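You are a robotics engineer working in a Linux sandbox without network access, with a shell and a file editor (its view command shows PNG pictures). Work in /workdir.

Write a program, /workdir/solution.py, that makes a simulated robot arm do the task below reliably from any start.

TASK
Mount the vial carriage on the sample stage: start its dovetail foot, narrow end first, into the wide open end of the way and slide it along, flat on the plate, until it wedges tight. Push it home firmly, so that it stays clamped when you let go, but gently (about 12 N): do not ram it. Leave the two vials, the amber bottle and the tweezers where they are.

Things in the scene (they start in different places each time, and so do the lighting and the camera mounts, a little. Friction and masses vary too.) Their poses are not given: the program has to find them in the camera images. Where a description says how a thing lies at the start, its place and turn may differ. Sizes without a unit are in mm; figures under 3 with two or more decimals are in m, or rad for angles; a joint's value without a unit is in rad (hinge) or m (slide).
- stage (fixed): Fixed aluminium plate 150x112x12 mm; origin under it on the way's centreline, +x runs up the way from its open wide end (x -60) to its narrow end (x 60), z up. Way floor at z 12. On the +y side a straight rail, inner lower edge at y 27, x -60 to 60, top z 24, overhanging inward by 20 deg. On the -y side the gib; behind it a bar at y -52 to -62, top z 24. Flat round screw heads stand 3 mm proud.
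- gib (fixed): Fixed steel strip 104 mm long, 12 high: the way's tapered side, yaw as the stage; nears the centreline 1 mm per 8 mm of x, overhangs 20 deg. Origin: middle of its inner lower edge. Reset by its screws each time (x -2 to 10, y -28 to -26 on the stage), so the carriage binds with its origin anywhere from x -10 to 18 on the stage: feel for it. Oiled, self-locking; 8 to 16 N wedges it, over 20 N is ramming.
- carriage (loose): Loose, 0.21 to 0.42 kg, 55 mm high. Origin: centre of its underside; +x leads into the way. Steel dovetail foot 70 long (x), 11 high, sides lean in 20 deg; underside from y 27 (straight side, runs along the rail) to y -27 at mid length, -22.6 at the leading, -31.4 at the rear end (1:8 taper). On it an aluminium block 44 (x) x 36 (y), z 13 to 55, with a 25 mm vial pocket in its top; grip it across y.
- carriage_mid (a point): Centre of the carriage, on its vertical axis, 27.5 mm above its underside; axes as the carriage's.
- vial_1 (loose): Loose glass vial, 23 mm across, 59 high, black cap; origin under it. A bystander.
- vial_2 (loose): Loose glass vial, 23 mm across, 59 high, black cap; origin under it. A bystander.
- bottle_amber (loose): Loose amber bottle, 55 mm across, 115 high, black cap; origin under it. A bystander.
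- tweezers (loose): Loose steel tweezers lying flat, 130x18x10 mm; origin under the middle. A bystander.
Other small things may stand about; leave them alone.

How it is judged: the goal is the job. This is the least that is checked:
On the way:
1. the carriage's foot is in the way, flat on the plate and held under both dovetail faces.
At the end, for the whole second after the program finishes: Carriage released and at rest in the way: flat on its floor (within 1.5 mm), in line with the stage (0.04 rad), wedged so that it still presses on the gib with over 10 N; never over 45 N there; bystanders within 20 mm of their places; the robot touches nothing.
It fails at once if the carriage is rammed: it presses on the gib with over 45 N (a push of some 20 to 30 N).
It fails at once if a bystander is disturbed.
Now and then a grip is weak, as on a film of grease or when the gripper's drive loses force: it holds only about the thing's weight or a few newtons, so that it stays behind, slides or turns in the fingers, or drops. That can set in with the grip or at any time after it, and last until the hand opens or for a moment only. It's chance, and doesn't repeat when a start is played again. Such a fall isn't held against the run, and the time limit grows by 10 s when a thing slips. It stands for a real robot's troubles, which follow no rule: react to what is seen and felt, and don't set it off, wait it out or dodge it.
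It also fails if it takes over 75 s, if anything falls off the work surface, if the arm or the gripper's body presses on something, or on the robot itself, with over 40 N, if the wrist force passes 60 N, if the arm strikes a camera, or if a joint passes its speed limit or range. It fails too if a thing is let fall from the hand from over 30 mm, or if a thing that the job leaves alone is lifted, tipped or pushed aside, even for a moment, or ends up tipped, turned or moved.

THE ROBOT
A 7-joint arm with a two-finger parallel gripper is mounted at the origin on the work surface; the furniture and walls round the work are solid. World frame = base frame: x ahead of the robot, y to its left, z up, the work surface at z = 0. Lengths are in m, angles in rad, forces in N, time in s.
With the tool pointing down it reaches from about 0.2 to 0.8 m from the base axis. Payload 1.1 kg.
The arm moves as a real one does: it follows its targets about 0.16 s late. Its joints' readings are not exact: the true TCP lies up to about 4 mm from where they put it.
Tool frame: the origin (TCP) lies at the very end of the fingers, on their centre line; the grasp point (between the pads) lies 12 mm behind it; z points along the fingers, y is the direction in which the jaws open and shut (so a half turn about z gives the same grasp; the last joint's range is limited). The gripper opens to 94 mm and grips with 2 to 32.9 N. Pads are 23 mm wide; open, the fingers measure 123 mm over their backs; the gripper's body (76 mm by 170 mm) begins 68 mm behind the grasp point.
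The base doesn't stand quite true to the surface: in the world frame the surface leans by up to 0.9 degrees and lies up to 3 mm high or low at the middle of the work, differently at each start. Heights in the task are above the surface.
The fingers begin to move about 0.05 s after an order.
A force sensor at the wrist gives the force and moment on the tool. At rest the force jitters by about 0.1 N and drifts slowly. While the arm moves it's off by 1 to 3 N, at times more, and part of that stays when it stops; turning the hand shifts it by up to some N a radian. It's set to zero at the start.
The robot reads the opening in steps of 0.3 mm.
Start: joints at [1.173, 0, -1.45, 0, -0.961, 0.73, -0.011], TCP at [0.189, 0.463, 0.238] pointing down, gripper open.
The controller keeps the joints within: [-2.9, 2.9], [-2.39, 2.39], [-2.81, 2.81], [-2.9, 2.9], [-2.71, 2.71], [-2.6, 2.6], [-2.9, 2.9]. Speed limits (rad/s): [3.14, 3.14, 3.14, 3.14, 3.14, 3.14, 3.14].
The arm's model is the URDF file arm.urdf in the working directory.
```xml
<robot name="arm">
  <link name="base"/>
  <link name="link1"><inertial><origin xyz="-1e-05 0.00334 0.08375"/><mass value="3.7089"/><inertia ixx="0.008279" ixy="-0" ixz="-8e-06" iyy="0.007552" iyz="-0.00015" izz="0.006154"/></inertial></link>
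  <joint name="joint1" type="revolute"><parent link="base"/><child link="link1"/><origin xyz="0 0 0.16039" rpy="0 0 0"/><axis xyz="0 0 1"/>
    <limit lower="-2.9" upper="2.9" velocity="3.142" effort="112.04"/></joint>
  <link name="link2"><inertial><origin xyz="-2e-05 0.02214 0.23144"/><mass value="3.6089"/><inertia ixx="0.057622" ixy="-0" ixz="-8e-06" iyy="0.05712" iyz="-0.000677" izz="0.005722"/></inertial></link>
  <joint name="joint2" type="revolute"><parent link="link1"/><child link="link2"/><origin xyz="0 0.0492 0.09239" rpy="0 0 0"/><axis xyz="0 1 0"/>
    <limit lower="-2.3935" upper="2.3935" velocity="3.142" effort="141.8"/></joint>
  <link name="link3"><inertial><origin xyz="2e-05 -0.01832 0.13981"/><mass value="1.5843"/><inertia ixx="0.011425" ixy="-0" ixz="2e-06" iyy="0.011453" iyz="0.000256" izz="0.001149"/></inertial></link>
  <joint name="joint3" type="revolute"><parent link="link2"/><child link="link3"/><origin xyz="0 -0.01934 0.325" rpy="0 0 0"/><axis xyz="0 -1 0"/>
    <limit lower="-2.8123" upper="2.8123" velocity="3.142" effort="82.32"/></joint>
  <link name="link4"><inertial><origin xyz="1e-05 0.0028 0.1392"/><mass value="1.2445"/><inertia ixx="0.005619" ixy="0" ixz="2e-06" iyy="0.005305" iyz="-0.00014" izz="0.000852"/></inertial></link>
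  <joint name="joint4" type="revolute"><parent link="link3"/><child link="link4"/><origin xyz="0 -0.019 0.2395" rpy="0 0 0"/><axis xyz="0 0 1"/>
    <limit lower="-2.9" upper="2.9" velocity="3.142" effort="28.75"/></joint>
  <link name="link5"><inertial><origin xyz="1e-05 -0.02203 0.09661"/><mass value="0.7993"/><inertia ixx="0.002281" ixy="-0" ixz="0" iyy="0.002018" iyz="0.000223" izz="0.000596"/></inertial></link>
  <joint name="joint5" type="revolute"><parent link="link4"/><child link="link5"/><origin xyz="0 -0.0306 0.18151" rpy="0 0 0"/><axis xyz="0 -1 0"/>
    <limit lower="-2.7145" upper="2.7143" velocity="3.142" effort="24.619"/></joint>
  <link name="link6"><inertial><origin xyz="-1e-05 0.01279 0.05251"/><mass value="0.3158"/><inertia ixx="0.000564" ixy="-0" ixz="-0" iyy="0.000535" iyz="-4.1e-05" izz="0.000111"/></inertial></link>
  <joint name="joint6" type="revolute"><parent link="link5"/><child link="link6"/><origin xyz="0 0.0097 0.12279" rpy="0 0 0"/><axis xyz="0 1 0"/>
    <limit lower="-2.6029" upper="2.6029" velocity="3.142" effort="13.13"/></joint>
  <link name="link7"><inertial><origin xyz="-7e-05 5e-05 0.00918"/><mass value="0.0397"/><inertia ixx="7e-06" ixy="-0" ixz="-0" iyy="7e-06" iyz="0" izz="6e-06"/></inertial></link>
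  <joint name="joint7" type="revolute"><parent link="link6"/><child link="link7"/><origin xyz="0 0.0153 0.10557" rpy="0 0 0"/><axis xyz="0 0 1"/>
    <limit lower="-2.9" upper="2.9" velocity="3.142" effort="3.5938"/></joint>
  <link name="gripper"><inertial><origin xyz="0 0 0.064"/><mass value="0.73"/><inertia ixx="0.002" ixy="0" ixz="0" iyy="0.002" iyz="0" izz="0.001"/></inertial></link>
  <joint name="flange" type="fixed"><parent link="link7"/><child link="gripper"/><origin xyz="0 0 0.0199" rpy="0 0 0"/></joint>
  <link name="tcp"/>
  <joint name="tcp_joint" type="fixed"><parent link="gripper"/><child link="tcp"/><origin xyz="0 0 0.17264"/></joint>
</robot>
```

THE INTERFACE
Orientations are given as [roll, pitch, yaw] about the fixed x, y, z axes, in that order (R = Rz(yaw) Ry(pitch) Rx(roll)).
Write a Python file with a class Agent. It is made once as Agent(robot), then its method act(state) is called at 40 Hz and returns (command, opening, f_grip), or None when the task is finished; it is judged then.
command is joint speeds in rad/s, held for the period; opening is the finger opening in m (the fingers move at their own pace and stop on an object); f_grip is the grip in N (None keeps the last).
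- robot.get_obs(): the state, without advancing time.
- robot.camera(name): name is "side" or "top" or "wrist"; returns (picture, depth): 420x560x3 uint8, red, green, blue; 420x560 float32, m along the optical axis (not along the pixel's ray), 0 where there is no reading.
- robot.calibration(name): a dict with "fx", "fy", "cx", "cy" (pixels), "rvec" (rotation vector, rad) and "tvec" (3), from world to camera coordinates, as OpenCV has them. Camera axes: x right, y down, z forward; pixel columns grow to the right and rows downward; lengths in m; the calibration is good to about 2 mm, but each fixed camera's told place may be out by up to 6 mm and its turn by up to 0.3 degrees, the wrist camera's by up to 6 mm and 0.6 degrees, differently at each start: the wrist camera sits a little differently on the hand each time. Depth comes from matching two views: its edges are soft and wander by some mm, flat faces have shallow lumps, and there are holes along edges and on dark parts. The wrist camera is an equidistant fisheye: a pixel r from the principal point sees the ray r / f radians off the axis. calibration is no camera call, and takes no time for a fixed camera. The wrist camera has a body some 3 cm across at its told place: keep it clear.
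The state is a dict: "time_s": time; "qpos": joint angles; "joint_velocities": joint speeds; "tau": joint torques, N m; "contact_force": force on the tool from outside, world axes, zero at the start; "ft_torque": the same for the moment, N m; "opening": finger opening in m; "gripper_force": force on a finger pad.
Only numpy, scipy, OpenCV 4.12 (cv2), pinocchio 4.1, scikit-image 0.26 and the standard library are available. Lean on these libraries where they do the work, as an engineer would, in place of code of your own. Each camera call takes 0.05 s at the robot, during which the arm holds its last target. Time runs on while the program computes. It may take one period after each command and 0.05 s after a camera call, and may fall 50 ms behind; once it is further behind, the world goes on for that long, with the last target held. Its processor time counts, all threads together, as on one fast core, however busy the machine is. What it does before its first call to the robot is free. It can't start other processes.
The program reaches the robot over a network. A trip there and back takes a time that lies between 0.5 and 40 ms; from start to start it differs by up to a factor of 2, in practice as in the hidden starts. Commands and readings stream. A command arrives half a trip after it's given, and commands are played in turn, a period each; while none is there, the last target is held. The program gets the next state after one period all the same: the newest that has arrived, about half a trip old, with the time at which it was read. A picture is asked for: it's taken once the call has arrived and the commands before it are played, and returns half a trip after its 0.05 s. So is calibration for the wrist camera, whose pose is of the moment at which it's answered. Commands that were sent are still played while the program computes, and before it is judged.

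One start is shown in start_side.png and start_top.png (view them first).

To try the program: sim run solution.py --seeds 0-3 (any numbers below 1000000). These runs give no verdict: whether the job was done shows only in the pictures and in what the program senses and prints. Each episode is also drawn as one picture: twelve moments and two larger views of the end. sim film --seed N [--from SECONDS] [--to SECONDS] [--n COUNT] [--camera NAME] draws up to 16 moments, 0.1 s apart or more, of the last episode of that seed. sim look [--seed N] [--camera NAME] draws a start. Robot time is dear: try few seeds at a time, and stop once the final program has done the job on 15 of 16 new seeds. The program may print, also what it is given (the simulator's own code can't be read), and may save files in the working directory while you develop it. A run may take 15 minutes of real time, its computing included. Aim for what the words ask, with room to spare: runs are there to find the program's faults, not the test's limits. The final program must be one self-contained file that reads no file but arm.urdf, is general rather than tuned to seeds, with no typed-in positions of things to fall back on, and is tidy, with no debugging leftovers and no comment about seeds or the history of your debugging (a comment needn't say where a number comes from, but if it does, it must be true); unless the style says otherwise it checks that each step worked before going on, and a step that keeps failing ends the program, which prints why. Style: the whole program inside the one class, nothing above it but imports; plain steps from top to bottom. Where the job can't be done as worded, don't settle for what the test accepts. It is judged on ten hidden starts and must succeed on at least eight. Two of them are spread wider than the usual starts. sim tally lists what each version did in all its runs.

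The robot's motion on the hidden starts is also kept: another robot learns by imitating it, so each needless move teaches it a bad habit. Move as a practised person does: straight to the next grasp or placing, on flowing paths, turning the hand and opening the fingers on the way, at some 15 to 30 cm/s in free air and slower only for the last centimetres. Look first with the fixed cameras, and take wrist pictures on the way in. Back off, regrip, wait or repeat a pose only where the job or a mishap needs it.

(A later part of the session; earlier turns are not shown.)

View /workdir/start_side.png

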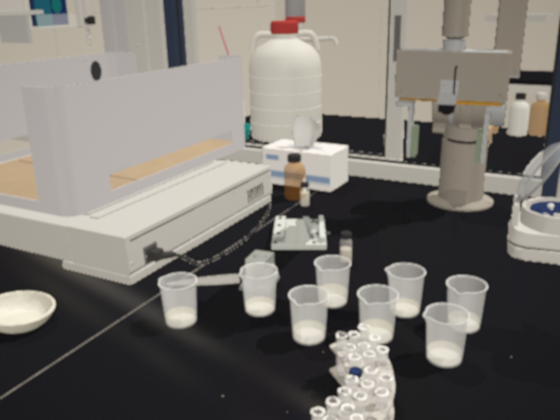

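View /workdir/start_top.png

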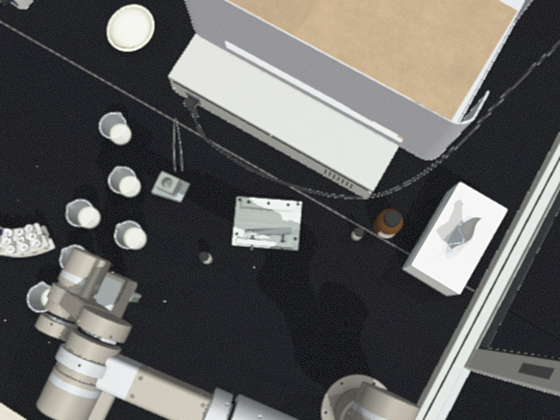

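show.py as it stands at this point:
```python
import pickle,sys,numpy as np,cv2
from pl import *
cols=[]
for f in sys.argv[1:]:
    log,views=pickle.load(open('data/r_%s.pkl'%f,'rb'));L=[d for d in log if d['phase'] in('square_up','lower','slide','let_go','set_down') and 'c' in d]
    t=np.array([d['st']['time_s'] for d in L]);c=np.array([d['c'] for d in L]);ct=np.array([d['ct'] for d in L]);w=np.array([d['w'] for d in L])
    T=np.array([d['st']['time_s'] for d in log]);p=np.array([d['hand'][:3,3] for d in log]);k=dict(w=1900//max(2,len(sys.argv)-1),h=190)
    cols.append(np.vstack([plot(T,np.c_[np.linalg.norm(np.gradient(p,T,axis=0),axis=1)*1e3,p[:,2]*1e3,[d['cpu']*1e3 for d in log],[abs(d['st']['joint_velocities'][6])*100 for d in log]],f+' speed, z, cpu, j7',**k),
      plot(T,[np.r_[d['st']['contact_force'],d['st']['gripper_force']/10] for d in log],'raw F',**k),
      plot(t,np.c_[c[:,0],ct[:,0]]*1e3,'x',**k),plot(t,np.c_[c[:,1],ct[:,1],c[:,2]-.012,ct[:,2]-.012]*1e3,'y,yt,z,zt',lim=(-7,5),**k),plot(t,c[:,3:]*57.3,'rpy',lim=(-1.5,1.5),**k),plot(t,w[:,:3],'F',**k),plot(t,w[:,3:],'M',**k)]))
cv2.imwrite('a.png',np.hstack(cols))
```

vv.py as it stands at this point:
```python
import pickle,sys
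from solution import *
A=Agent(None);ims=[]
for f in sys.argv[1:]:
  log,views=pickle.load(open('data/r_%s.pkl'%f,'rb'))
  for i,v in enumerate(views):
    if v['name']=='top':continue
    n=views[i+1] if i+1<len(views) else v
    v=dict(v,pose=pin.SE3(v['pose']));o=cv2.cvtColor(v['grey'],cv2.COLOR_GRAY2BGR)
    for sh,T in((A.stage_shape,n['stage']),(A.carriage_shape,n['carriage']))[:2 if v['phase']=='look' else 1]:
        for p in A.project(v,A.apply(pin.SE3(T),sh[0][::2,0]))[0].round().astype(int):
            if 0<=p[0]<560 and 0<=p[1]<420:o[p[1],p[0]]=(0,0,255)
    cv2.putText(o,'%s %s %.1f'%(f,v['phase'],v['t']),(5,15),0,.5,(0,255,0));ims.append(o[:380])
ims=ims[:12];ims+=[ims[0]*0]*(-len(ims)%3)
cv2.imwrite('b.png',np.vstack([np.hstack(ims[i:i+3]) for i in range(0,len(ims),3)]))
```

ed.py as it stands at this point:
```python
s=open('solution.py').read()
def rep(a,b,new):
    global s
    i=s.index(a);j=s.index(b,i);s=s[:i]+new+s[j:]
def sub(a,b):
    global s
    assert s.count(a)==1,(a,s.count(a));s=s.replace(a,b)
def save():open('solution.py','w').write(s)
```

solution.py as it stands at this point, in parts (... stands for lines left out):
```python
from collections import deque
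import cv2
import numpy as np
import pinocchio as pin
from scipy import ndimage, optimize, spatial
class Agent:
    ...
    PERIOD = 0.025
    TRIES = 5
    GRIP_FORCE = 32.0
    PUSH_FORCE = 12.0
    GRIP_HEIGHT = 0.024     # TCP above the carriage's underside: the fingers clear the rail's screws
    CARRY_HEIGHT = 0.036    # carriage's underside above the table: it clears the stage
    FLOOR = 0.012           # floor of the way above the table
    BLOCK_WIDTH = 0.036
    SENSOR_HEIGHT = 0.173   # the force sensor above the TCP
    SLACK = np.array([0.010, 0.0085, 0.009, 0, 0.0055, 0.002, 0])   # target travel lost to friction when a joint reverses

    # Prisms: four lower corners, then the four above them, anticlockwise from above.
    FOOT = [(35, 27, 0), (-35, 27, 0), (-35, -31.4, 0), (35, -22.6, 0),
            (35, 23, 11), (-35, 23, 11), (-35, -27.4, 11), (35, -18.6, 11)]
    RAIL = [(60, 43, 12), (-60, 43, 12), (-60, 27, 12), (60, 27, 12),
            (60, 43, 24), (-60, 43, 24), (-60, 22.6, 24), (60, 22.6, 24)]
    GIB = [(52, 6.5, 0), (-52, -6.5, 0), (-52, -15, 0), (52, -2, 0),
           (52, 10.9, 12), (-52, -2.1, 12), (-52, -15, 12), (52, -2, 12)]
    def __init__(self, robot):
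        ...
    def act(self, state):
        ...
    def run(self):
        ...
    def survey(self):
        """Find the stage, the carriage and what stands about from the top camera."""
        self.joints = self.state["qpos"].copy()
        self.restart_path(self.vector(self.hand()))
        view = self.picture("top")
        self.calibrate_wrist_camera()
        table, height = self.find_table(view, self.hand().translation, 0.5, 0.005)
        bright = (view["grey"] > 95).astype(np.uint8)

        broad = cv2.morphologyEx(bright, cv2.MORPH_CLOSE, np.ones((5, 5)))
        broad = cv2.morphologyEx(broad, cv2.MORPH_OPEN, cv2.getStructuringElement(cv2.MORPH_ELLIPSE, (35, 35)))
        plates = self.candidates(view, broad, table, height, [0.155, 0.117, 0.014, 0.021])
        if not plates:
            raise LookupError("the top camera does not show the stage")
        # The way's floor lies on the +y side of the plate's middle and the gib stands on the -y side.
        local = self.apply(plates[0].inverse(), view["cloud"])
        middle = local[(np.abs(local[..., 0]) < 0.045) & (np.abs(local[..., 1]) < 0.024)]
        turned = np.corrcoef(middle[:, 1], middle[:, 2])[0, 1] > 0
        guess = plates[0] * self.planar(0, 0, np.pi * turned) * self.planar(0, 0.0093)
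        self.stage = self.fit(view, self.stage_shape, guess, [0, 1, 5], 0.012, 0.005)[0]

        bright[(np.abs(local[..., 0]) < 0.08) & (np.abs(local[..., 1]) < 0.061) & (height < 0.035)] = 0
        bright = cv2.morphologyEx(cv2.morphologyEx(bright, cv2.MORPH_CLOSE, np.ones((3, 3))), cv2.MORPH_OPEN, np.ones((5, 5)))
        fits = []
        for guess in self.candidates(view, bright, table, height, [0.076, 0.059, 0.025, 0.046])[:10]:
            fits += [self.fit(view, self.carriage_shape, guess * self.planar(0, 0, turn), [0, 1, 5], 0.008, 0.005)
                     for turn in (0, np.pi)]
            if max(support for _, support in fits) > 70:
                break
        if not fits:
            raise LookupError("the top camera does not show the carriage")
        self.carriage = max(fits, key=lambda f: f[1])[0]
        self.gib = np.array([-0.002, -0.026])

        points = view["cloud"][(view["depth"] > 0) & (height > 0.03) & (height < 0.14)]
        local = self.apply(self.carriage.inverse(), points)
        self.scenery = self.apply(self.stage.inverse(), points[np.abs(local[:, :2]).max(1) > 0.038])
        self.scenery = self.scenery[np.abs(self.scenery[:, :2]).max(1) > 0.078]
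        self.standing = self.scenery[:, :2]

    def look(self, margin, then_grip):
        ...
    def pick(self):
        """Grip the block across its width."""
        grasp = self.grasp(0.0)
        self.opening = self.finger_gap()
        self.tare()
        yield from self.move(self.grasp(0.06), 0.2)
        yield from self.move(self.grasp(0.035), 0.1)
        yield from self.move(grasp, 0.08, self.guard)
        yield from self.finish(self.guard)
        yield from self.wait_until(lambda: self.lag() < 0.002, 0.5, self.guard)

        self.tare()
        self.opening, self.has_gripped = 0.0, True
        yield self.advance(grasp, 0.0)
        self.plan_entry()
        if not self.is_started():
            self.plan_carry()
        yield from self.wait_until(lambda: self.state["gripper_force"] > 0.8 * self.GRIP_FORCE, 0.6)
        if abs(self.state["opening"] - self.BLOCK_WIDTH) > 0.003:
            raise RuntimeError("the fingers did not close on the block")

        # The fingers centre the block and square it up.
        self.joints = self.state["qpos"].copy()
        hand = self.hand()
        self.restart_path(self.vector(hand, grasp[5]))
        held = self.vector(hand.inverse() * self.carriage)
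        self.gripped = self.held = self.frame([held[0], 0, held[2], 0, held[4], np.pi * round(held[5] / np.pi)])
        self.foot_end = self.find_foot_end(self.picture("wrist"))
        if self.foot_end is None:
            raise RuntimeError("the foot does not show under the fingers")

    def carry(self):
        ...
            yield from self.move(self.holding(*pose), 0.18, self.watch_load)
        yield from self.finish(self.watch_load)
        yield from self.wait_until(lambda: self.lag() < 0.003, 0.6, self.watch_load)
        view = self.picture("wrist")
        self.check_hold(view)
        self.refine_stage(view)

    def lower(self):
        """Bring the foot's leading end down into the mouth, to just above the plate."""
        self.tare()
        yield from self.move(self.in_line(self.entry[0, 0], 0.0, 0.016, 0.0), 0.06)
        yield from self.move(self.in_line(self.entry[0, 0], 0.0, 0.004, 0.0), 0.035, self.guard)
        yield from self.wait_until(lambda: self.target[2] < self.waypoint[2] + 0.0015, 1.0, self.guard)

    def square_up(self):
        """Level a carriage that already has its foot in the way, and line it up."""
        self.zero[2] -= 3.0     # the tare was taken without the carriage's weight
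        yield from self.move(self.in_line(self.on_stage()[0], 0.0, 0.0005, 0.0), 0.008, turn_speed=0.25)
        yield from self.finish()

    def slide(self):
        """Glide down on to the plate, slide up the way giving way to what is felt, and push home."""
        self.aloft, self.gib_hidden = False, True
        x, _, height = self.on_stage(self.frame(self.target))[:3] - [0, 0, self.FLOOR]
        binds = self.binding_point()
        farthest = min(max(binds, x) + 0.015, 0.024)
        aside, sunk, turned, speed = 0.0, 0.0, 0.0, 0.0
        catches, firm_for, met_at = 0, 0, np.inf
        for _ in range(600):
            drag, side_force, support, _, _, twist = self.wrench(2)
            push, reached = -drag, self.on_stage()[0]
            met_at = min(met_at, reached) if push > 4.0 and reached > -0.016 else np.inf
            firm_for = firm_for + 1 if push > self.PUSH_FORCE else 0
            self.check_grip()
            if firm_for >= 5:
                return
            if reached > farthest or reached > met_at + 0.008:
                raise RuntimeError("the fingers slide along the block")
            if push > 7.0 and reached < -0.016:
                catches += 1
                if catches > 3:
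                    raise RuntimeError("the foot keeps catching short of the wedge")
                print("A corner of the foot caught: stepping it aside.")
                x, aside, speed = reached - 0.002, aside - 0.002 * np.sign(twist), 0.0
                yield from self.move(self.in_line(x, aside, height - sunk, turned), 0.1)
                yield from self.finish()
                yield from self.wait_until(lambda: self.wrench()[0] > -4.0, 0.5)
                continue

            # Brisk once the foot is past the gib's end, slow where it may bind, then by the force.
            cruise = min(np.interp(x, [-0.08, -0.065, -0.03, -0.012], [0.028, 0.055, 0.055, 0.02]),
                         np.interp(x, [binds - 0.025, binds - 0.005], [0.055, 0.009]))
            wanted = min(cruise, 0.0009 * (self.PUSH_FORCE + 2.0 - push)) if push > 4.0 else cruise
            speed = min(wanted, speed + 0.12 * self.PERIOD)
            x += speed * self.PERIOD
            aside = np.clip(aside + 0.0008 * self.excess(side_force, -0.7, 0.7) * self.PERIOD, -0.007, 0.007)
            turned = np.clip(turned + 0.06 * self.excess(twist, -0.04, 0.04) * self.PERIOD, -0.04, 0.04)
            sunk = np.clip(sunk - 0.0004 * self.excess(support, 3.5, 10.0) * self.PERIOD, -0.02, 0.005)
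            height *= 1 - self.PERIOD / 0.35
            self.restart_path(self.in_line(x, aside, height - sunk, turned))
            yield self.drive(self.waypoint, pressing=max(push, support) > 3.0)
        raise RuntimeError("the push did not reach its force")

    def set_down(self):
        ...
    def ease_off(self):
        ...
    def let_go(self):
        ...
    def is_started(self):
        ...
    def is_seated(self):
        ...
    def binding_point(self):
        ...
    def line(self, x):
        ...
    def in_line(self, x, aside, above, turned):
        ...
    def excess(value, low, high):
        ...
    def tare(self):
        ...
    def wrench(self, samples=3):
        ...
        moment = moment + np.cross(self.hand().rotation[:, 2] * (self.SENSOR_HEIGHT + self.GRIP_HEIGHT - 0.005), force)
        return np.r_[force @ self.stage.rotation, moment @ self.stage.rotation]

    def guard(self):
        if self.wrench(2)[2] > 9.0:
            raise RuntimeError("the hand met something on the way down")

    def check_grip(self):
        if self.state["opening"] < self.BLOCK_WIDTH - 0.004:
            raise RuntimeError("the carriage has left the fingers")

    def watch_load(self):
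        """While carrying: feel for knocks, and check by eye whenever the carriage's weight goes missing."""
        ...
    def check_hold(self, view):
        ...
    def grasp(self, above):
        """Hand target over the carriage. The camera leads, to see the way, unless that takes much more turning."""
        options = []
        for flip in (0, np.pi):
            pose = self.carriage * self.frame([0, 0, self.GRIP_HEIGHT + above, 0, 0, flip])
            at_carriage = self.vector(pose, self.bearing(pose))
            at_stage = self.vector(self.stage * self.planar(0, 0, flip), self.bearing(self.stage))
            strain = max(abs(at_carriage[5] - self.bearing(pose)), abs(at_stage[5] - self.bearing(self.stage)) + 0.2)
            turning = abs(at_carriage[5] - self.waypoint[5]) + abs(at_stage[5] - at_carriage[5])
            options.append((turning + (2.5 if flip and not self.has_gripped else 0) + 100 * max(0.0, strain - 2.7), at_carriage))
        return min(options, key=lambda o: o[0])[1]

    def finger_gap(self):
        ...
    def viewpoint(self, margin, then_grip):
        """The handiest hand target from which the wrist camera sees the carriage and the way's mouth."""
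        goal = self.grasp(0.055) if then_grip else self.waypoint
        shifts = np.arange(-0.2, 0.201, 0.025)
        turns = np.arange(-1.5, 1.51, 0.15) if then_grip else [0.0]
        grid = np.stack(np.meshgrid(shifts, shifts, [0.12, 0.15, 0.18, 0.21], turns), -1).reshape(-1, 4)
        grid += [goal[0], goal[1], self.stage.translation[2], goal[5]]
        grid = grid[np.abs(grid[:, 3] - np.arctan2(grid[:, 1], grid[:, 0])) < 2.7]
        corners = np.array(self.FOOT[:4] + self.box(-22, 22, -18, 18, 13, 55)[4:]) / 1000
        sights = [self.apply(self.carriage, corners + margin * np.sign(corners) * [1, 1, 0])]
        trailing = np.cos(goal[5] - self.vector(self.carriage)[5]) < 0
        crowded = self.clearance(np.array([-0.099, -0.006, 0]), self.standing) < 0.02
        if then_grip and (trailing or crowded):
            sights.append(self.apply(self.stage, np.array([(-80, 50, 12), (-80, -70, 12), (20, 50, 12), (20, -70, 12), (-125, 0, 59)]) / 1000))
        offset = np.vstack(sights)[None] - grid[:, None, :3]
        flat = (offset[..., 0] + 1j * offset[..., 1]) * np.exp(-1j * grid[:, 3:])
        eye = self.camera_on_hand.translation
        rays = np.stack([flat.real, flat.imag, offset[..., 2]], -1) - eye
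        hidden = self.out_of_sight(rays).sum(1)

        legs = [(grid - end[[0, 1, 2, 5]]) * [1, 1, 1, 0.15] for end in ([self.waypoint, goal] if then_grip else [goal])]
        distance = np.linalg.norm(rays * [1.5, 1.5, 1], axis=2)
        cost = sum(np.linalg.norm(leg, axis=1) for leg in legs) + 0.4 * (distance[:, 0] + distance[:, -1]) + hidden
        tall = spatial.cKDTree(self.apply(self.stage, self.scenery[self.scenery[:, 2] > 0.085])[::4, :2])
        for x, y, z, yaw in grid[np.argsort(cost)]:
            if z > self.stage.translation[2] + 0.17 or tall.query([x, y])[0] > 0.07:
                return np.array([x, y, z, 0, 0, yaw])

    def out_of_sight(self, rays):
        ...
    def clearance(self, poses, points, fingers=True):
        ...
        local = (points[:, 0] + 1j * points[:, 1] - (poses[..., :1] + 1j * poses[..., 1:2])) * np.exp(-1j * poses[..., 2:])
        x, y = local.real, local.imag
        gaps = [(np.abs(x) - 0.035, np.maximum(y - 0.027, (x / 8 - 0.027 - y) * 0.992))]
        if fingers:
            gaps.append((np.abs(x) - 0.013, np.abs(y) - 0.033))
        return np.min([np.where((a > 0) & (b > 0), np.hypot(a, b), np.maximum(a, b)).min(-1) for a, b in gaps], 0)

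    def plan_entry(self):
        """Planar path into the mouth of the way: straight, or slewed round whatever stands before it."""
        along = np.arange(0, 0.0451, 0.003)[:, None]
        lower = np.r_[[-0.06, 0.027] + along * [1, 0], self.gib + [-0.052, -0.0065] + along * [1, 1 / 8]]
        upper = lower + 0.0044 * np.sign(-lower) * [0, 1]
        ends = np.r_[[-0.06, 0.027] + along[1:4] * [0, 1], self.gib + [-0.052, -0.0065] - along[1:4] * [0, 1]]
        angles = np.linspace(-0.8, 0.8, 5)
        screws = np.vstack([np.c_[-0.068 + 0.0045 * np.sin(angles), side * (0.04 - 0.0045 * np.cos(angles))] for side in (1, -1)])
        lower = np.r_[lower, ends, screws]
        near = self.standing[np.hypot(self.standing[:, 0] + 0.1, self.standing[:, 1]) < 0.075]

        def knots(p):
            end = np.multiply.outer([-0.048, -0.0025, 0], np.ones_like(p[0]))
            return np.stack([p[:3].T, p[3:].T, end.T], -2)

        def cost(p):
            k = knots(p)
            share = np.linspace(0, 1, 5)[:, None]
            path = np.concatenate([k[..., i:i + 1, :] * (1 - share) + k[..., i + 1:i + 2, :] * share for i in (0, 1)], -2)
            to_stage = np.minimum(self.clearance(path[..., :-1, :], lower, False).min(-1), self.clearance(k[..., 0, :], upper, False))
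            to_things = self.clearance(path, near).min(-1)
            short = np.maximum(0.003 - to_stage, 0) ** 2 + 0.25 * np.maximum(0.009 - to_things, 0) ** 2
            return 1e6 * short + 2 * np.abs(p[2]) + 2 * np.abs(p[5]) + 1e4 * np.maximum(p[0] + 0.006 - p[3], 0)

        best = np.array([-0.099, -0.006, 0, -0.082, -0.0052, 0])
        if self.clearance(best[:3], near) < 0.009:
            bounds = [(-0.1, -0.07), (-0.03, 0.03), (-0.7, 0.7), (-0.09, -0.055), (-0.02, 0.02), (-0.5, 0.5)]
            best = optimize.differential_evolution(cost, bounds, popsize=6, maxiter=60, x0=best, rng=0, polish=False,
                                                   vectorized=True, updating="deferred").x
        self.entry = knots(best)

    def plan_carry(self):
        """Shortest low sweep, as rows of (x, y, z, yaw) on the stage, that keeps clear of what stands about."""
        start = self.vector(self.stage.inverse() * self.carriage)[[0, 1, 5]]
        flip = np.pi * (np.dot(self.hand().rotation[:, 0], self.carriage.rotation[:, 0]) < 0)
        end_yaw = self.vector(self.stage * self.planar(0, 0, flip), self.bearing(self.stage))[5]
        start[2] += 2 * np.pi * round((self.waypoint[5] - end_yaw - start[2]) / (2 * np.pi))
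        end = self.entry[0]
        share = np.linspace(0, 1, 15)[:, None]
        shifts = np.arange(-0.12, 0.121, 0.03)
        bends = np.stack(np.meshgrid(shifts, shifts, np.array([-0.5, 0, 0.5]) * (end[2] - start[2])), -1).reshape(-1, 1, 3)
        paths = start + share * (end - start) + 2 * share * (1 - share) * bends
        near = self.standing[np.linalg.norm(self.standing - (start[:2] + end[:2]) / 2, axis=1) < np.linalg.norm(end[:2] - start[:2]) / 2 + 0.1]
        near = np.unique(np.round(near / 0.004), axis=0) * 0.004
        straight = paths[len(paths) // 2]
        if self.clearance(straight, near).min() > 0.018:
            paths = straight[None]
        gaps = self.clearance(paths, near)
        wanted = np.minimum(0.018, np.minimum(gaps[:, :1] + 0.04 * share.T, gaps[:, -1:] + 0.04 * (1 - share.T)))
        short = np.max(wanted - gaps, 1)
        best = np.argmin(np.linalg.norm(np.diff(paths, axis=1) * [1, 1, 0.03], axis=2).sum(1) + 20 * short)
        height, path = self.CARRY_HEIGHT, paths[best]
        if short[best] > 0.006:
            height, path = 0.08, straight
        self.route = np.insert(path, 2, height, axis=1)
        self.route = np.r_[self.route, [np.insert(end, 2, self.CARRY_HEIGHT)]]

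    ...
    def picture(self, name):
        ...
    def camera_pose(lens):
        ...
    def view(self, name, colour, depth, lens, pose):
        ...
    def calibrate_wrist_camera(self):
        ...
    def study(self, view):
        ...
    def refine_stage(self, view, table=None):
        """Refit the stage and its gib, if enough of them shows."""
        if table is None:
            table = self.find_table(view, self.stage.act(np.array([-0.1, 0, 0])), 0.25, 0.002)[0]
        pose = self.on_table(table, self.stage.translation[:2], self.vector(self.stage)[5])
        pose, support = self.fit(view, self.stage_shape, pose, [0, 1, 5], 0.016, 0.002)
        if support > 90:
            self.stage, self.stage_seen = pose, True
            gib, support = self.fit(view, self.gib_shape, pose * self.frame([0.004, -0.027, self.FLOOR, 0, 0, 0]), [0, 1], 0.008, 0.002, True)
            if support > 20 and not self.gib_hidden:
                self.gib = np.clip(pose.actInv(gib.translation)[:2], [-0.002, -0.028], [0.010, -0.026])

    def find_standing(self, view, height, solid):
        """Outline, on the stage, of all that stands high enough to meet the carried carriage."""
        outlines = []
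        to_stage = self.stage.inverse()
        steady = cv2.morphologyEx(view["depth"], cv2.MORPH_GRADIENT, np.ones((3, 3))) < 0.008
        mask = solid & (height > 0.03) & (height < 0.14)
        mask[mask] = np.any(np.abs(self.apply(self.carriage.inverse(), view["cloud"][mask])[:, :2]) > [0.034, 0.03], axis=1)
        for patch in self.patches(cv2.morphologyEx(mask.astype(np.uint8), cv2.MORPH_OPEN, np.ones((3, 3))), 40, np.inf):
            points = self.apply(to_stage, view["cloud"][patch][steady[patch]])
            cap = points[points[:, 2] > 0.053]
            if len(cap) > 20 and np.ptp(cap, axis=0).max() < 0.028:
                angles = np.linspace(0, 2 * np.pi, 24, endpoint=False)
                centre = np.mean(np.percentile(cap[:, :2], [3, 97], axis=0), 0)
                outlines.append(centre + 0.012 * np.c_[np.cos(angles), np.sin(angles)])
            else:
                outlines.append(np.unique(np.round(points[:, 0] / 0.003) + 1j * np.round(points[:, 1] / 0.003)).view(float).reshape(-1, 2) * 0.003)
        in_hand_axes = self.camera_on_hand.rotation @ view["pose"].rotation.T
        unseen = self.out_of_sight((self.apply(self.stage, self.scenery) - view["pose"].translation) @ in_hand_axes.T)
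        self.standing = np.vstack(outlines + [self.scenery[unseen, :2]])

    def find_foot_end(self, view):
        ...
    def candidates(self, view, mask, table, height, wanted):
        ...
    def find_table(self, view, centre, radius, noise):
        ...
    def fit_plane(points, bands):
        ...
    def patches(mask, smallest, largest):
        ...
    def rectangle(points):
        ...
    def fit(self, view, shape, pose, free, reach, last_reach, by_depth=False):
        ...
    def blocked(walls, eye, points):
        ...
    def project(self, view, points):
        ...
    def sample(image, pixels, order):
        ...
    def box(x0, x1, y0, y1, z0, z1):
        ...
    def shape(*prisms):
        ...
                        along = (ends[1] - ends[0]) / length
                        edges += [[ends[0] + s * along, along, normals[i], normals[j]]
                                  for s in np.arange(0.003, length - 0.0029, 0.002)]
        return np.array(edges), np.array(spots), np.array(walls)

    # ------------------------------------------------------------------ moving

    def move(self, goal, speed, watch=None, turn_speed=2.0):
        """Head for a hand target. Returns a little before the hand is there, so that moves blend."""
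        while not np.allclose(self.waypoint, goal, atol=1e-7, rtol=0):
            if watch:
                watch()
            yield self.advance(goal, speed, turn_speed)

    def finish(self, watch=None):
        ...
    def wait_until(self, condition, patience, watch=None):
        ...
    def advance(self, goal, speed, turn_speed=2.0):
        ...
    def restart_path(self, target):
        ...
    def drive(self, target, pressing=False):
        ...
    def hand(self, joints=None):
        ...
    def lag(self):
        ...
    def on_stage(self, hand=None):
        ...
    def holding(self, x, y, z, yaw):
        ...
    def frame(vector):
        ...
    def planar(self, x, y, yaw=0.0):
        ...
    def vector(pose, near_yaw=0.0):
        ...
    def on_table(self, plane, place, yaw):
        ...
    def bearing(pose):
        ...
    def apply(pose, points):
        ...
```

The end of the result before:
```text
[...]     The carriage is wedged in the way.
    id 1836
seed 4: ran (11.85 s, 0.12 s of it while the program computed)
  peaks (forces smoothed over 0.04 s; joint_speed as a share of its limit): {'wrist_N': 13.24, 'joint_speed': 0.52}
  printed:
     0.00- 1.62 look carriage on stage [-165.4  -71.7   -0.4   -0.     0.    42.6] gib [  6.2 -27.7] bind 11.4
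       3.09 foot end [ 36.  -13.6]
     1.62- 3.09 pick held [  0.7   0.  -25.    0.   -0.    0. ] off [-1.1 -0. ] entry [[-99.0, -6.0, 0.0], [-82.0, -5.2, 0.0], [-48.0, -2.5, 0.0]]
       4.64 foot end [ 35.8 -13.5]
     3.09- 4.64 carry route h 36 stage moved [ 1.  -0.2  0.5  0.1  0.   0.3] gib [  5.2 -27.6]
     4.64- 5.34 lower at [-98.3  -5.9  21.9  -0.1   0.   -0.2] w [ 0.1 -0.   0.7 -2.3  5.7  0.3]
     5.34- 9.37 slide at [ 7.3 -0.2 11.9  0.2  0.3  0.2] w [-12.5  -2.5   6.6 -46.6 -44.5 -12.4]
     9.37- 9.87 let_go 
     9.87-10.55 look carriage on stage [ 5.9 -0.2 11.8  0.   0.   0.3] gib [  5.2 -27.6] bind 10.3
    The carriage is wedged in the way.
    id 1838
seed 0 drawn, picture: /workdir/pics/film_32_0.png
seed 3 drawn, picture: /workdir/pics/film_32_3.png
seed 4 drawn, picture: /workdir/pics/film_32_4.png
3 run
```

```bash
cd /workdir; python show.py 1833 1836 1838; python vv.py 1833 1836; sim film --seed 0 --from 3 --to 9 --n 16 --camera wrist
```

View /workdir/a.png

View /workdir/b.png

```text
picture: /workdir/pics/part_0_0.png
```

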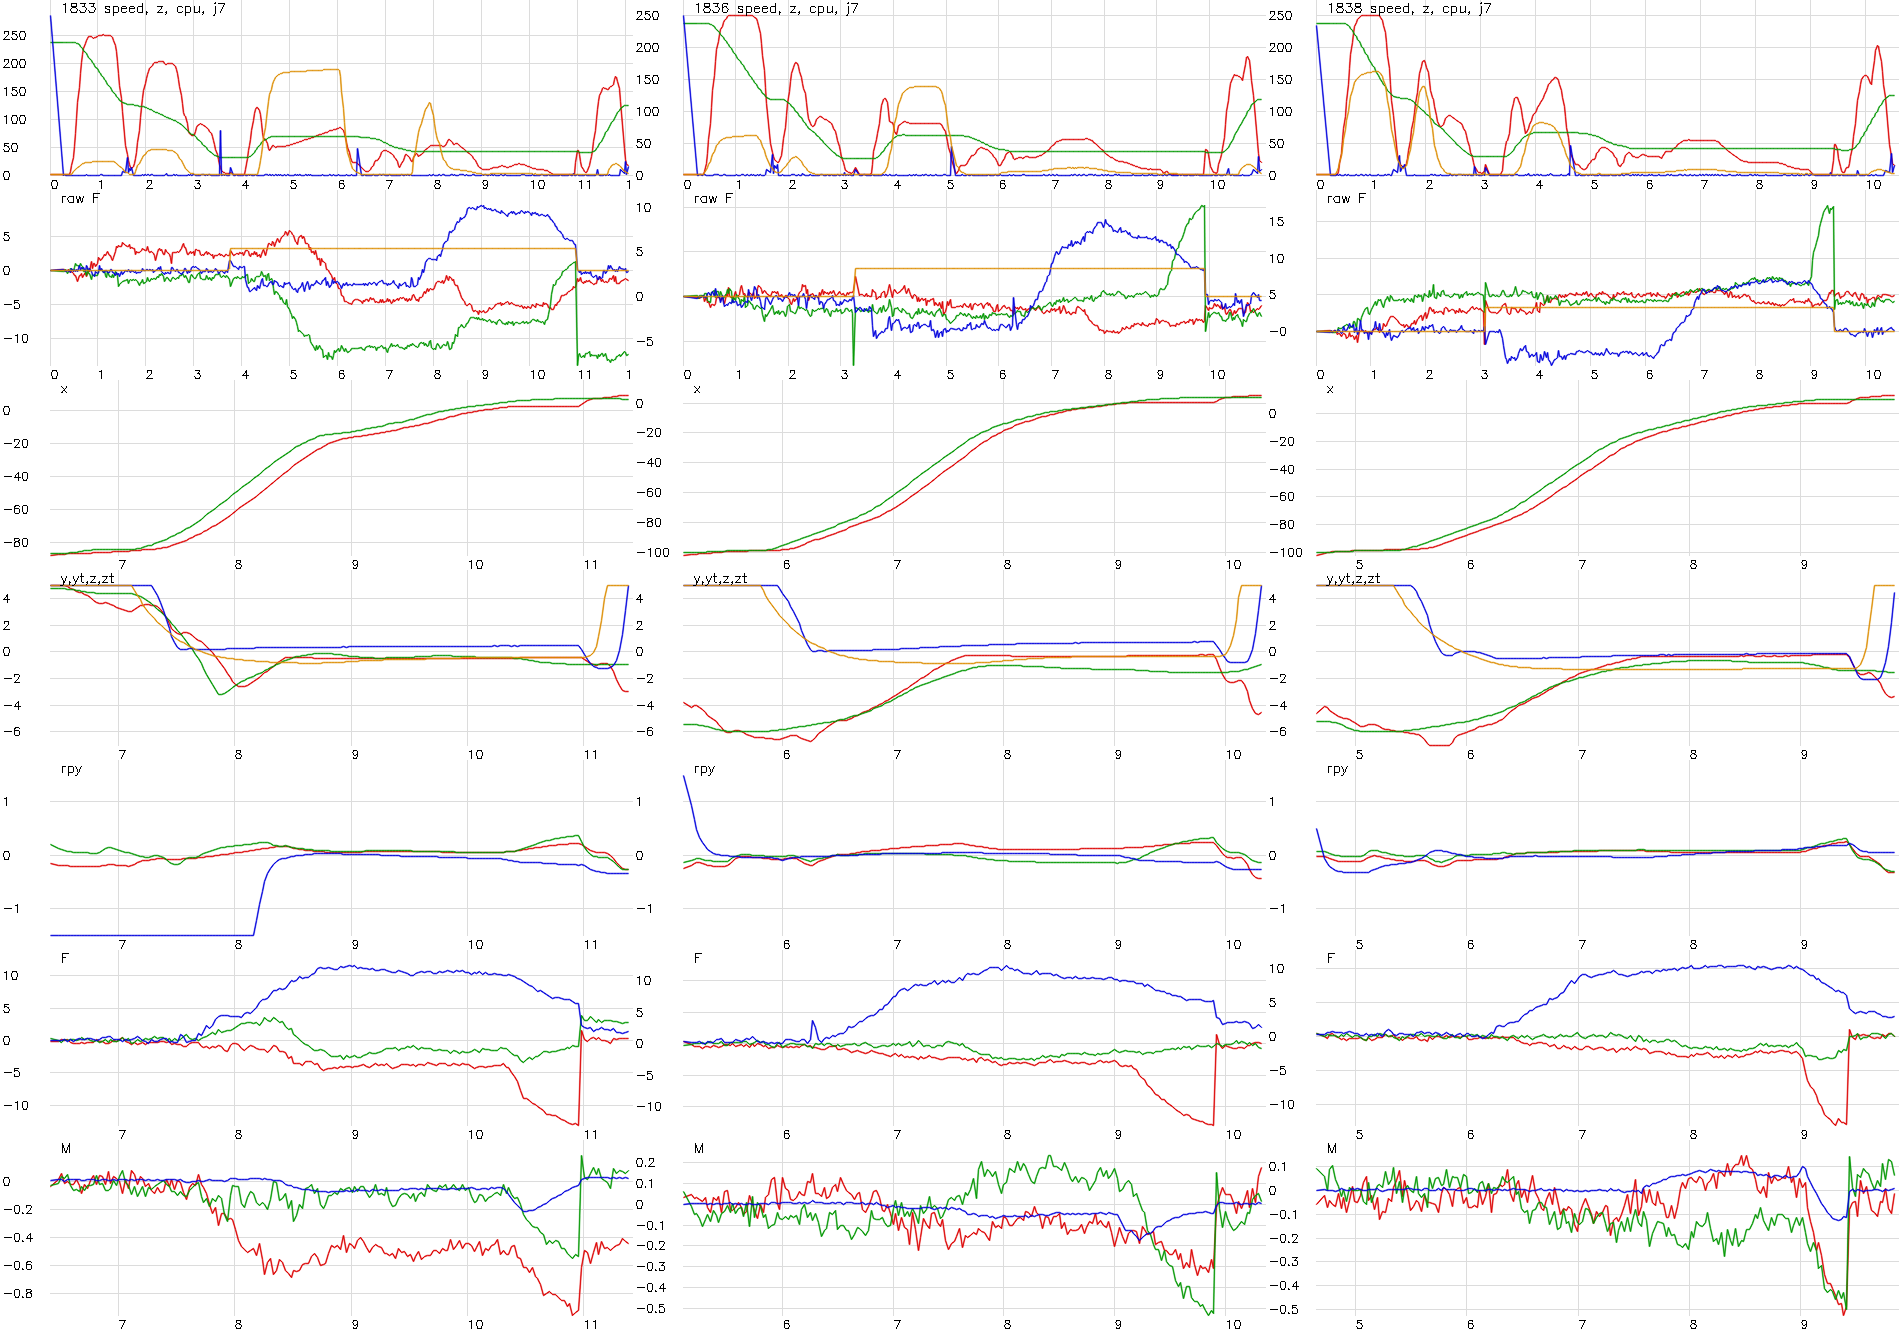

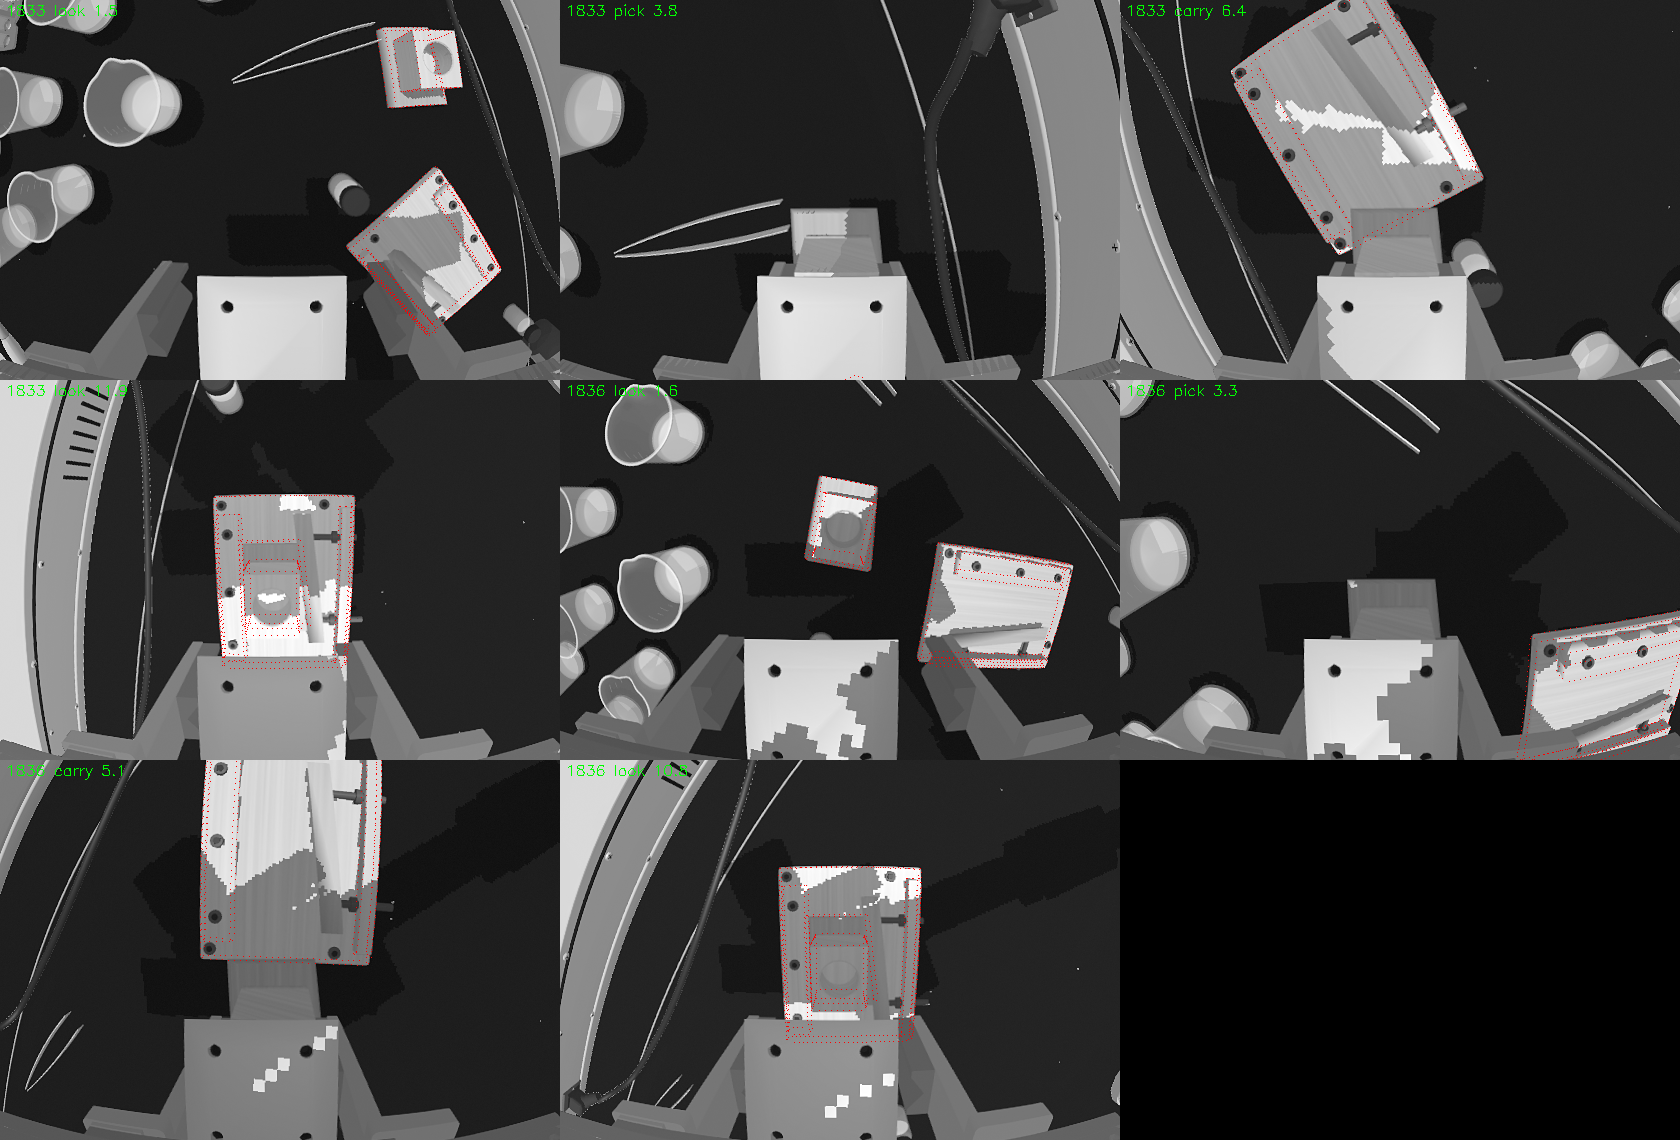

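```bash
cd /workdir; python - <<'E'
from ed import *
sub("        self.gib = np.array([-0.002, -0.026])\n","        self.gib, self.binding_doubt = np.array([-0.002, -0.026]), 0.028\n")
sub("        self.standing = self.scenery[:, :2]\n","        self.standing = self.scenery[:, :2]\n        self.plan_entry()\n")
sub("farthest = min(max(binds, x) + 0.015, 0.024)","farthest = min(max(binds + self.binding_doubt, x + 0.006) + 0.007, 0.025)")
rep("            if support > 20 and not","    def find_standing",'''            seen = pose.actInv(gib.translation)[:2]
            allowed = np.clip(seen, [-0.002, -0.028], [0.010, -0.026])
            if support > 25 and not self.gib_hidden and np.all(np.abs(seen - allowed) < [0.002, 0.0006]):
                self.gib, self.binding_doubt = allowed, 0.007

''')
sub("at_stage = self.vector(self.stage * self.planar(0, 0, flip), self.bearing(self.stage))","mouth = self.stage * self.planar(*self.entry[0]) * self.planar(0, 0, flip)\n            at_stage = self.vector(mouth, self.bearing(mouth))")
sub("abs(at_stage[5] - self.bearing(self.stage)) + 0.2)","abs(at_stage[5] - self.bearing(mouth)) + 0.05)")
sub("max(0.0, strain - 2.7)","max(0.0, strain - self.TURN_LIMIT)")
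sub("grid[:, 0])) < 2.7]","grid[:, 0])) < self.TURN_LIMIT]")
sub("    BLOCK_WIDTH = 0.036\n","    BLOCK_WIDTH = 0.036\n    TURN_LIMIT = 2.78       # of the last joint, with some to spare\n")
sub("    def plan_entry(self):","    def plan_entry(self, slews=(-0.7, 0.7)):")
sub("(-0.03, 0.03), (-0.7, 0.7), (-0.09, -0.055), (-0.02, 0.02), (-0.5, 0.5)]","(-0.03, 0.03), slews, (-0.09, -0.055), (-0.02, 0.02), slews]")
sub('''        self.plan_entry()
        if not self.is_started():
            self.plan_carry()
''','''        flip = np.pi * (np.cos(grasp[5] - self.vector(self.carriage)[5]) < 0)
        mouth = self.stage * self.planar(-0.09, 0, flip)
        end_yaw = self.vector(mouth, self.bearing(mouth))[5]
        self.plan_entry(np.clip(self.bearing(mouth) - end_yaw + np.array([-1, 1]) * self.TURN_LIMIT, [-0.7, 0], [0, 0.7]))
        if not self.is_started():
            self.plan_carry(grasp[5] - end_yaw)
''')
rep("        flip = np.pi * (np.dot(self.hand()","        end = self.entry[0]","        start[2] += 2 * np.pi * round((turn - start[2]) / (2 * np.pi))\n")
sub("def plan_carry(self):","def plan_carry(self, turn):")
sub("self.excess(support, 3.5, 10.0) * self.PERIOD, -0.02, 0.005)","self.excess(support, 3.5 * (height < 0.001), 6.5) * self.PERIOD, -0.02, 0.005)")
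sub("            met_at = min(met_at, reached) if push > 4.0 and","            resisted = push - 0.3 * max(support, 0.0)     # less the plate's friction\n            met_at = min(met_at, reached) if resisted > 3.0 and")
sub("if push > 7.0 and reached < -0.016:","if resisted > 6.0 and reached < -0.016:")
sub('''            wanted = min(cruise, 0.0009 * (self.PUSH_FORCE + 2.0 - push)) if push > 4.0 else cruise
''','''            slew = abs(self.line(x + 0.002)[1] - self.line(x)[1]) / 0.002
            cruise = min(cruise, 0.5 / max(slew, 1.0))
            wanted = min(cruise, 0.0009 * (self.PUSH_FORCE + 2.0 - push)) if resisted > 2.5 else cruise
''')
sub('''            # Brisk once''','''            if slewed and reached > -0.045:
                # Turning the hand has shifted the sensor's zero; here only the plate touches the foot.
                self.zero[:3] += self.stage.rotation @ [self.wrench(8)[0] + 0.25 * support, self.wrench(8)[1], 0]
                slewed = False

            # Brisk once''')
sub("        catches, firm_for, met_at = 0, 0, np.inf\n","        catches, firm_for, met_at = 0, 0, np.inf\n        slewed = abs(self.line(x)[1]) > 0.15\n")
save()
E
cat > feas.py <<'E'
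from solution import *
import time
A=Agent(None);an=np.linspace(0,2*np.pi,24,endpoint=False)
def check(A):
    k=A.entry;xs=np.linspace(k[0,0],-.05,80);P=np.array([np.r_[x,A.line(x)] for x in xs]);al=np.arange(0,.07,.0005)[:,None]
    lo=np.r_[[-.06,.027]+al*[1,0],A.gib+[-.052,-.0065]+al*[1,1/8]];up=lo+.0044*np.sign(-lo)*[0,1]
    t=np.linspace(0,6.28,30);sc=np.vstack([np.c_[-.068+.0042*np.sin(t),s*.04+.0042*np.cos(t)] for s in(1,-1)])
    return A.clearance(P,A.standing).min()*1e3,min(A.clearance(P,np.r_[lo,sc],False).min(),A.clearance(k[0],up,False))*1e3,k[0,2]*57.3
for g in([-.002,-.026],[.004,-.027]):
  A.gib=np.array(g);print('gib',g)
  for y in range(40,-51,-10):
    r=[]
    for x in(-145,-135,-128,-121,-114):
        A.standing=np.array([x,y])/1e3+.012*np.c_[np.cos(an),np.sin(an)];t=time.time();A.plan_entry();dt=time.time()-t;r.append('%5.1f %4.1f %4.0f |'%check(A))
    print('%4d'%y,*r,'%.2f'%dt)
E
OMP_NUM_THREADS=1 python feas.py
```

```text
gib [-0.002, -0.026]
  40  10.0  2.3    0 |   9.0  2.4   -0 |   8.6  2.4    0 |   8.6  2.4    3 |   8.4  2.4    7 | 0.07
  30   9.1  2.4   -0 |   8.3  2.4   12 |   7.8  1.7    9 |   6.2  1.7   19 |   3.9  1.4   28 | 0.06
  20   8.9  2.4   -4 |   5.5  0.9   40 |   4.8 -0.2  -25 |   0.3  0.2   22 |  -2.2  0.0   39 | 0.06
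  10   8.9  2.4   -5 |   5.6  0.9  -20 |   8.1 -0.5    0 |   4.0 -0.7   -0 |  -2.6 -1.0   -2 | 0.05
   0   8.7  2.4   -6 |   7.9 -0.0   -0 |   7.8 -0.5   -0 |   4.0 -0.7    0 |  -3.0 -0.6   -0 | 0.06
 -10   7.9  2.4   -8 |   8.0 -0.0    0 |   8.2 -0.5    0 |   4.0 -0.7    0 |  -3.0 -0.7    0 | 0.07
 -20   8.7  2.4   16 |   8.2 -0.0    0 |   8.2 -0.5    0 |   4.0 -0.6    0 |  -3.6 -1.4  -35 | 0.07
 -30   9.0  2.4   12 |   6.1  0.7   23 |   2.9 -1.3   29 |   2.3  0.2  -39 |  -0.1 -0.8  -39 | 0.07
 -40   8.9  2.4  -12 |   8.3  2.4  -20 |   7.9  2.2  -29 |   6.8  1.4  -31 |   4.7  0.8  -25 | 0.07
 -50   9.4  2.4   -3 |   8.8  2.4   -8 |   8.2  2.4   -9 |   8.3  2.4  -12 |   7.9  2.4  -18 | 0.07
gib [0.004, -0.027]
  40  10.0  2.7    0 |   9.7  2.8   -0 |   9.4  2.8    0 |   8.6  2.8    0 |   8.4  2.7    9 | 0.07
  30   9.9  2.7    0 |   8.8  2.7   12 |   8.1  2.3   17 |   6.4  1.7   10 |   4.1  1.3   29 | 0.05
  20  10.4  2.7    0 |   8.7  2.6   -9 |   7.7  0.8  -18 |   4.1 -0.5  -24 |  -2.2  0.3   20 | 0.06
  10  10.0  2.7   -0 |   8.4  2.2  -12 |   5.2  0.5  -20 |   4.0  0.2   -0 |  -2.4 -0.4   -3 | 0.05
   0  11.4  2.7    0 |   7.2  1.6  -14 |   8.4  0.4    0 |   4.0  0.2   -0 |  -3.0  0.2   -0 | 0.05
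 -10  10.1  2.7    0 |   5.1  2.0  -11 |   8.6  0.4    0 |   4.0  0.2   -0 |  -3.0  0.2    0 | 0.05
 -20   9.6  2.7    0 |   8.3  0.8    0 |   2.2 -0.1  -40 |  -0.2 -1.4  -37 |  -2.0 -2.1  -36 | 0.07
 -30   9.0  2.8   -0 |   8.1  0.6    9 |   8.5  0.4    0 |   3.9  0.0  -40 |   2.0 -1.2  -39 | 0.07
 -40   8.9  2.7    9 |   8.2  2.8  -18 |   8.5  2.8  -29 |   6.5  2.2  -31 |   5.7  0.2  -27 | 0.07
 -50  10.9  2.8    0 |   8.9  2.7   -5 |   8.4  2.8   -9 |   8.4  2.9  -11 |   8.3  2.9  -14 | 0.07
```

```bash
cd /workdir; python - <<'E'
from ed import *
rep("        def cost(p):","    def plan_carry",'''        def gaps(p):
            k = knots(p)
            share = np.linspace(0, 1, 7)[:-1, None]
            path = np.concatenate([k[..., i:i + 1, :] * (1 - share) + k[..., i + 1:i + 2, :] * share for i in (0, 1)], -2)
            to_stage = np.minimum(self.clearance(path, lower, False).min(-1), self.clearance(k[..., 0, :], upper, False))
            return to_stage, self.clearance(path, near).min(-1)

        def cost(p):
            to_stage, to_things = gaps(p)
            short = np.maximum([0.003 - to_stage, 0.25 * (0.009 - to_things), 0.0035 - to_things, 10 * (p[0] + 0.008 - p[3])], 0)
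            return 1e6 * np.sum(short ** 2, 0) + 2 * np.abs(p[2]) + 2 * np.abs(p[5])

        best = np.array([-0.099, -0.006, 0, -0.082, -0.0052, 0])
        if gaps(best)[1] < 0.009:
            bounds = [(-0.1, -0.07), (-0.025, 0.025), slews, (-0.085, -0.055), (-0.012, 0.008), np.multiply(slews, 0.6)]
            best = optimize.differential_evolution(cost, bounds, popsize=10, maxiter=70, x0=best, rng=0, polish=False,
                                                   strategy="rand1bin", mutation=(0.3, 0.7), recombination=0.9,
                                                   vectorized=True, updating="deferred").x
        self.entry = knots(best)
        self.gap_to_stage, self.gap_to_things = gaps(best)

''')
sub("slews=(-0.7, 0.7)","slews=(-0.8, 0.8)")
sub("[-0.7, 0], [0, 0.7]))\n","[-0.8, 0], [0, 0.8]))\n")
sub('''        if not self.is_started():
            self.plan_carry''','''        if not self.is_started():
            if self.gap_to_things < 0:
                yield from self.let_go()
                raise LookupError("something stands so close to the way's mouth that the carriage cannot pass it")
            self.plan_carry''')
sub("along = np.arange(0, 0.0451, 0.003)[:, None]","along = np.arange(0, 0.0441, 0.002)[:, None]")
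sub("[-0.06, 0.027] + along[1:4] * [0, 1], self.gib + [-0.052, -0.0065] - along[1:4] * [0, 1]]","[-0.06, 0.027] + along[1:7:2] * [0, 1], self.gib + [-0.052, -0.0065] - along[1:7:2] * [0, 1]]")
sub("angles = np.linspace(-0.8, 0.8, 5)","angles = np.linspace(-1.6, 1.6, 5)")
rep("    def lower(self","    def square_up",'''    def lower(self):
        """Bring the foot's leading end down into the mouth, to just above the plate."""
        self.tare()
        speed = 0.04 if self.gap_to_stage > 0.002 else 0.012
        for _ in range(6):
            yield from self.move(self.in_line(self.entry[0, 0], 0.0, 0.016, 0.0), 0.06)
            yield from self.move(self.in_line(self.entry[0, 0], 0.0, 0.004, 0.0), speed, until=self.is_supported)
            yield from self.wait_until(lambda: self.target[2] < self.waypoint[2] + 0.0015 or self.is_supported(), 1.0)
            if not self.is_supported():
                return
            side = np.sign(self.wrench()[3])
            yield from self.ease_off()
            self.check_hold(self.picture("wrist"))
            if self.on_stage()[2] < self.FLOOR + 0.006:
                return
            print("The foot came down on an edge of the way: stepping it aside.")
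            self.entry[0] -= [0.0005, 0.001 * side, 0]
            yield from self.move(self.waypoint + [0, 0, 0.004, 0, 0, 0], 0.04)
            yield from self.finish()
            yield from self.wait_until(lambda: not self.is_supported(), 0.5)
            speed = 0.012
        raise RuntimeError("the foot does not go down into the mouth")

''')
sub('''    def check_grip(self):''','''    def is_supported(self):
        return self.wrench(2)[2] > 4.0

    def check_grip(self):''')
sub("def move(self, goal, speed, watch=None, turn_speed=2.0):","def move(self, goal, speed, watch=None, until=None, turn_speed=2.0):")
sub("while not np.allclose(self.waypoint, goal, atol=1e-7, rtol=0):","while not np.allclose(self.waypoint, goal, atol=1e-7, rtol=0) and not (until and until()):")
save()
E
OMP_NUM_THREADS=1 python feas.py
```

```text
gib [-0.002, -0.026]
  40  10.0  2.3    0 |   9.4  2.4    0 |   8.5  2.4    0 |   8.3  2.4    2 |   8.2  2.5    6 | 0.27
  30   8.8  2.4    0 |   7.9  2.4    9 |   8.1  2.5   16 |   4.8  2.4   17 |   3.5  1.7   21 | 0.28
  20   8.7  2.4   -3 |   4.8  2.3   22 |   2.5  1.6   24 |   2.0 -0.5   26 |   1.3 -1.9   19 | 0.30
  10   8.6  2.4   -4 |   3.6  2.1  -14 |   6.3 -0.4   -0 |   3.5 -0.6   -0 |  -2.0 -1.6   -5 | 0.24
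   0   8.1  2.4   -4 |   2.4  1.2  -17 |   5.7 -0.3    0 |   3.9 -0.7    0 |  -3.0 -0.7   -0 | 0.21
 -10   7.2  2.4   -3 |   6.2  0.1   -0 |   6.0 -0.3   -0 |   3.5 -0.6    0 |  -2.9 -0.9    1 | 0.23
 -20   6.6  2.4   -3 |   2.4  1.6  -40 |   5.4 -0.3    0 |   3.7 -0.6    0 |  -1.3 -3.0  -43 | 0.29
 -30   8.4  2.4   10 |   5.8  2.4  -39 |   2.9  1.7  -41 |   1.7  0.5  -40 |   1.0 -0.9  -38 | 0.32
 -40   8.8  2.4   10 |   8.1  2.4  -20 |   7.2  2.3  -26 |   4.6  2.2  -23 |   2.7  1.8  -24 | 0.30
 -50   8.8  2.4    0 |   8.5  2.4   -7 |   8.3  2.4   -9 |   8.1  2.5  -11 |   7.6  2.4  -13 | 0.28
gib [0.004, -0.027]
  40  10.0  2.7    0 |  10.2  2.8   -0 |   9.2  2.8   -0 |   8.6  2.8    0 |   8.3  2.7    0 | 0.29
  30   9.4  2.7   -0 |   8.5  2.7   -7 |   7.4  2.7   15 |   4.4  2.6   16 |   2.8  2.0   21 | 0.28
  20   9.3  2.8    0 |   8.2  2.7   -8 |   4.7  2.1  -15 |   3.3 -0.2  -25 |   0.2 -1.6   17 | 0.27
  10  11.3  2.8   -0 |   7.6  2.6  -10 |   3.4  1.5  -14 |   3.8  0.2   -0 |  -1.8 -1.0   -6 | 0.25
   0   9.4  2.8   -0 |   6.2  2.5  -11 |   6.8  0.5   -0 |   4.0  0.2    0 |  -2.9  0.0   -1 | 0.22
 -10  10.5  2.8    0 |   4.3  2.7   -8 |   6.8  0.5   -0 |   4.0  0.2   -0 |  -2.9  0.1    1 | 0.20
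 -20  10.5  2.8    0 |   3.2  2.3   -6 |   6.8  0.5    0 |   3.8  0.2    0 |  -0.5 -3.1  -42 | 0.28
 -30  11.8  2.7    0 |   7.0  2.6  -33 |   3.7  2.1  -42 |   1.8  1.1  -43 |   1.2 -0.5  -40 | 0.28
 -40   9.4  2.8   -0 |   8.2  2.8  -19 |   7.8  2.6  -23 |   5.9  2.4  -26 |   3.4  2.1  -25 | 0.24
 -50  10.4  2.7   -0 |   9.3  2.7   -6 |   8.1  2.8   -8 |   8.3  2.9  -11 |   7.7  2.9  -13 | 0.29
```

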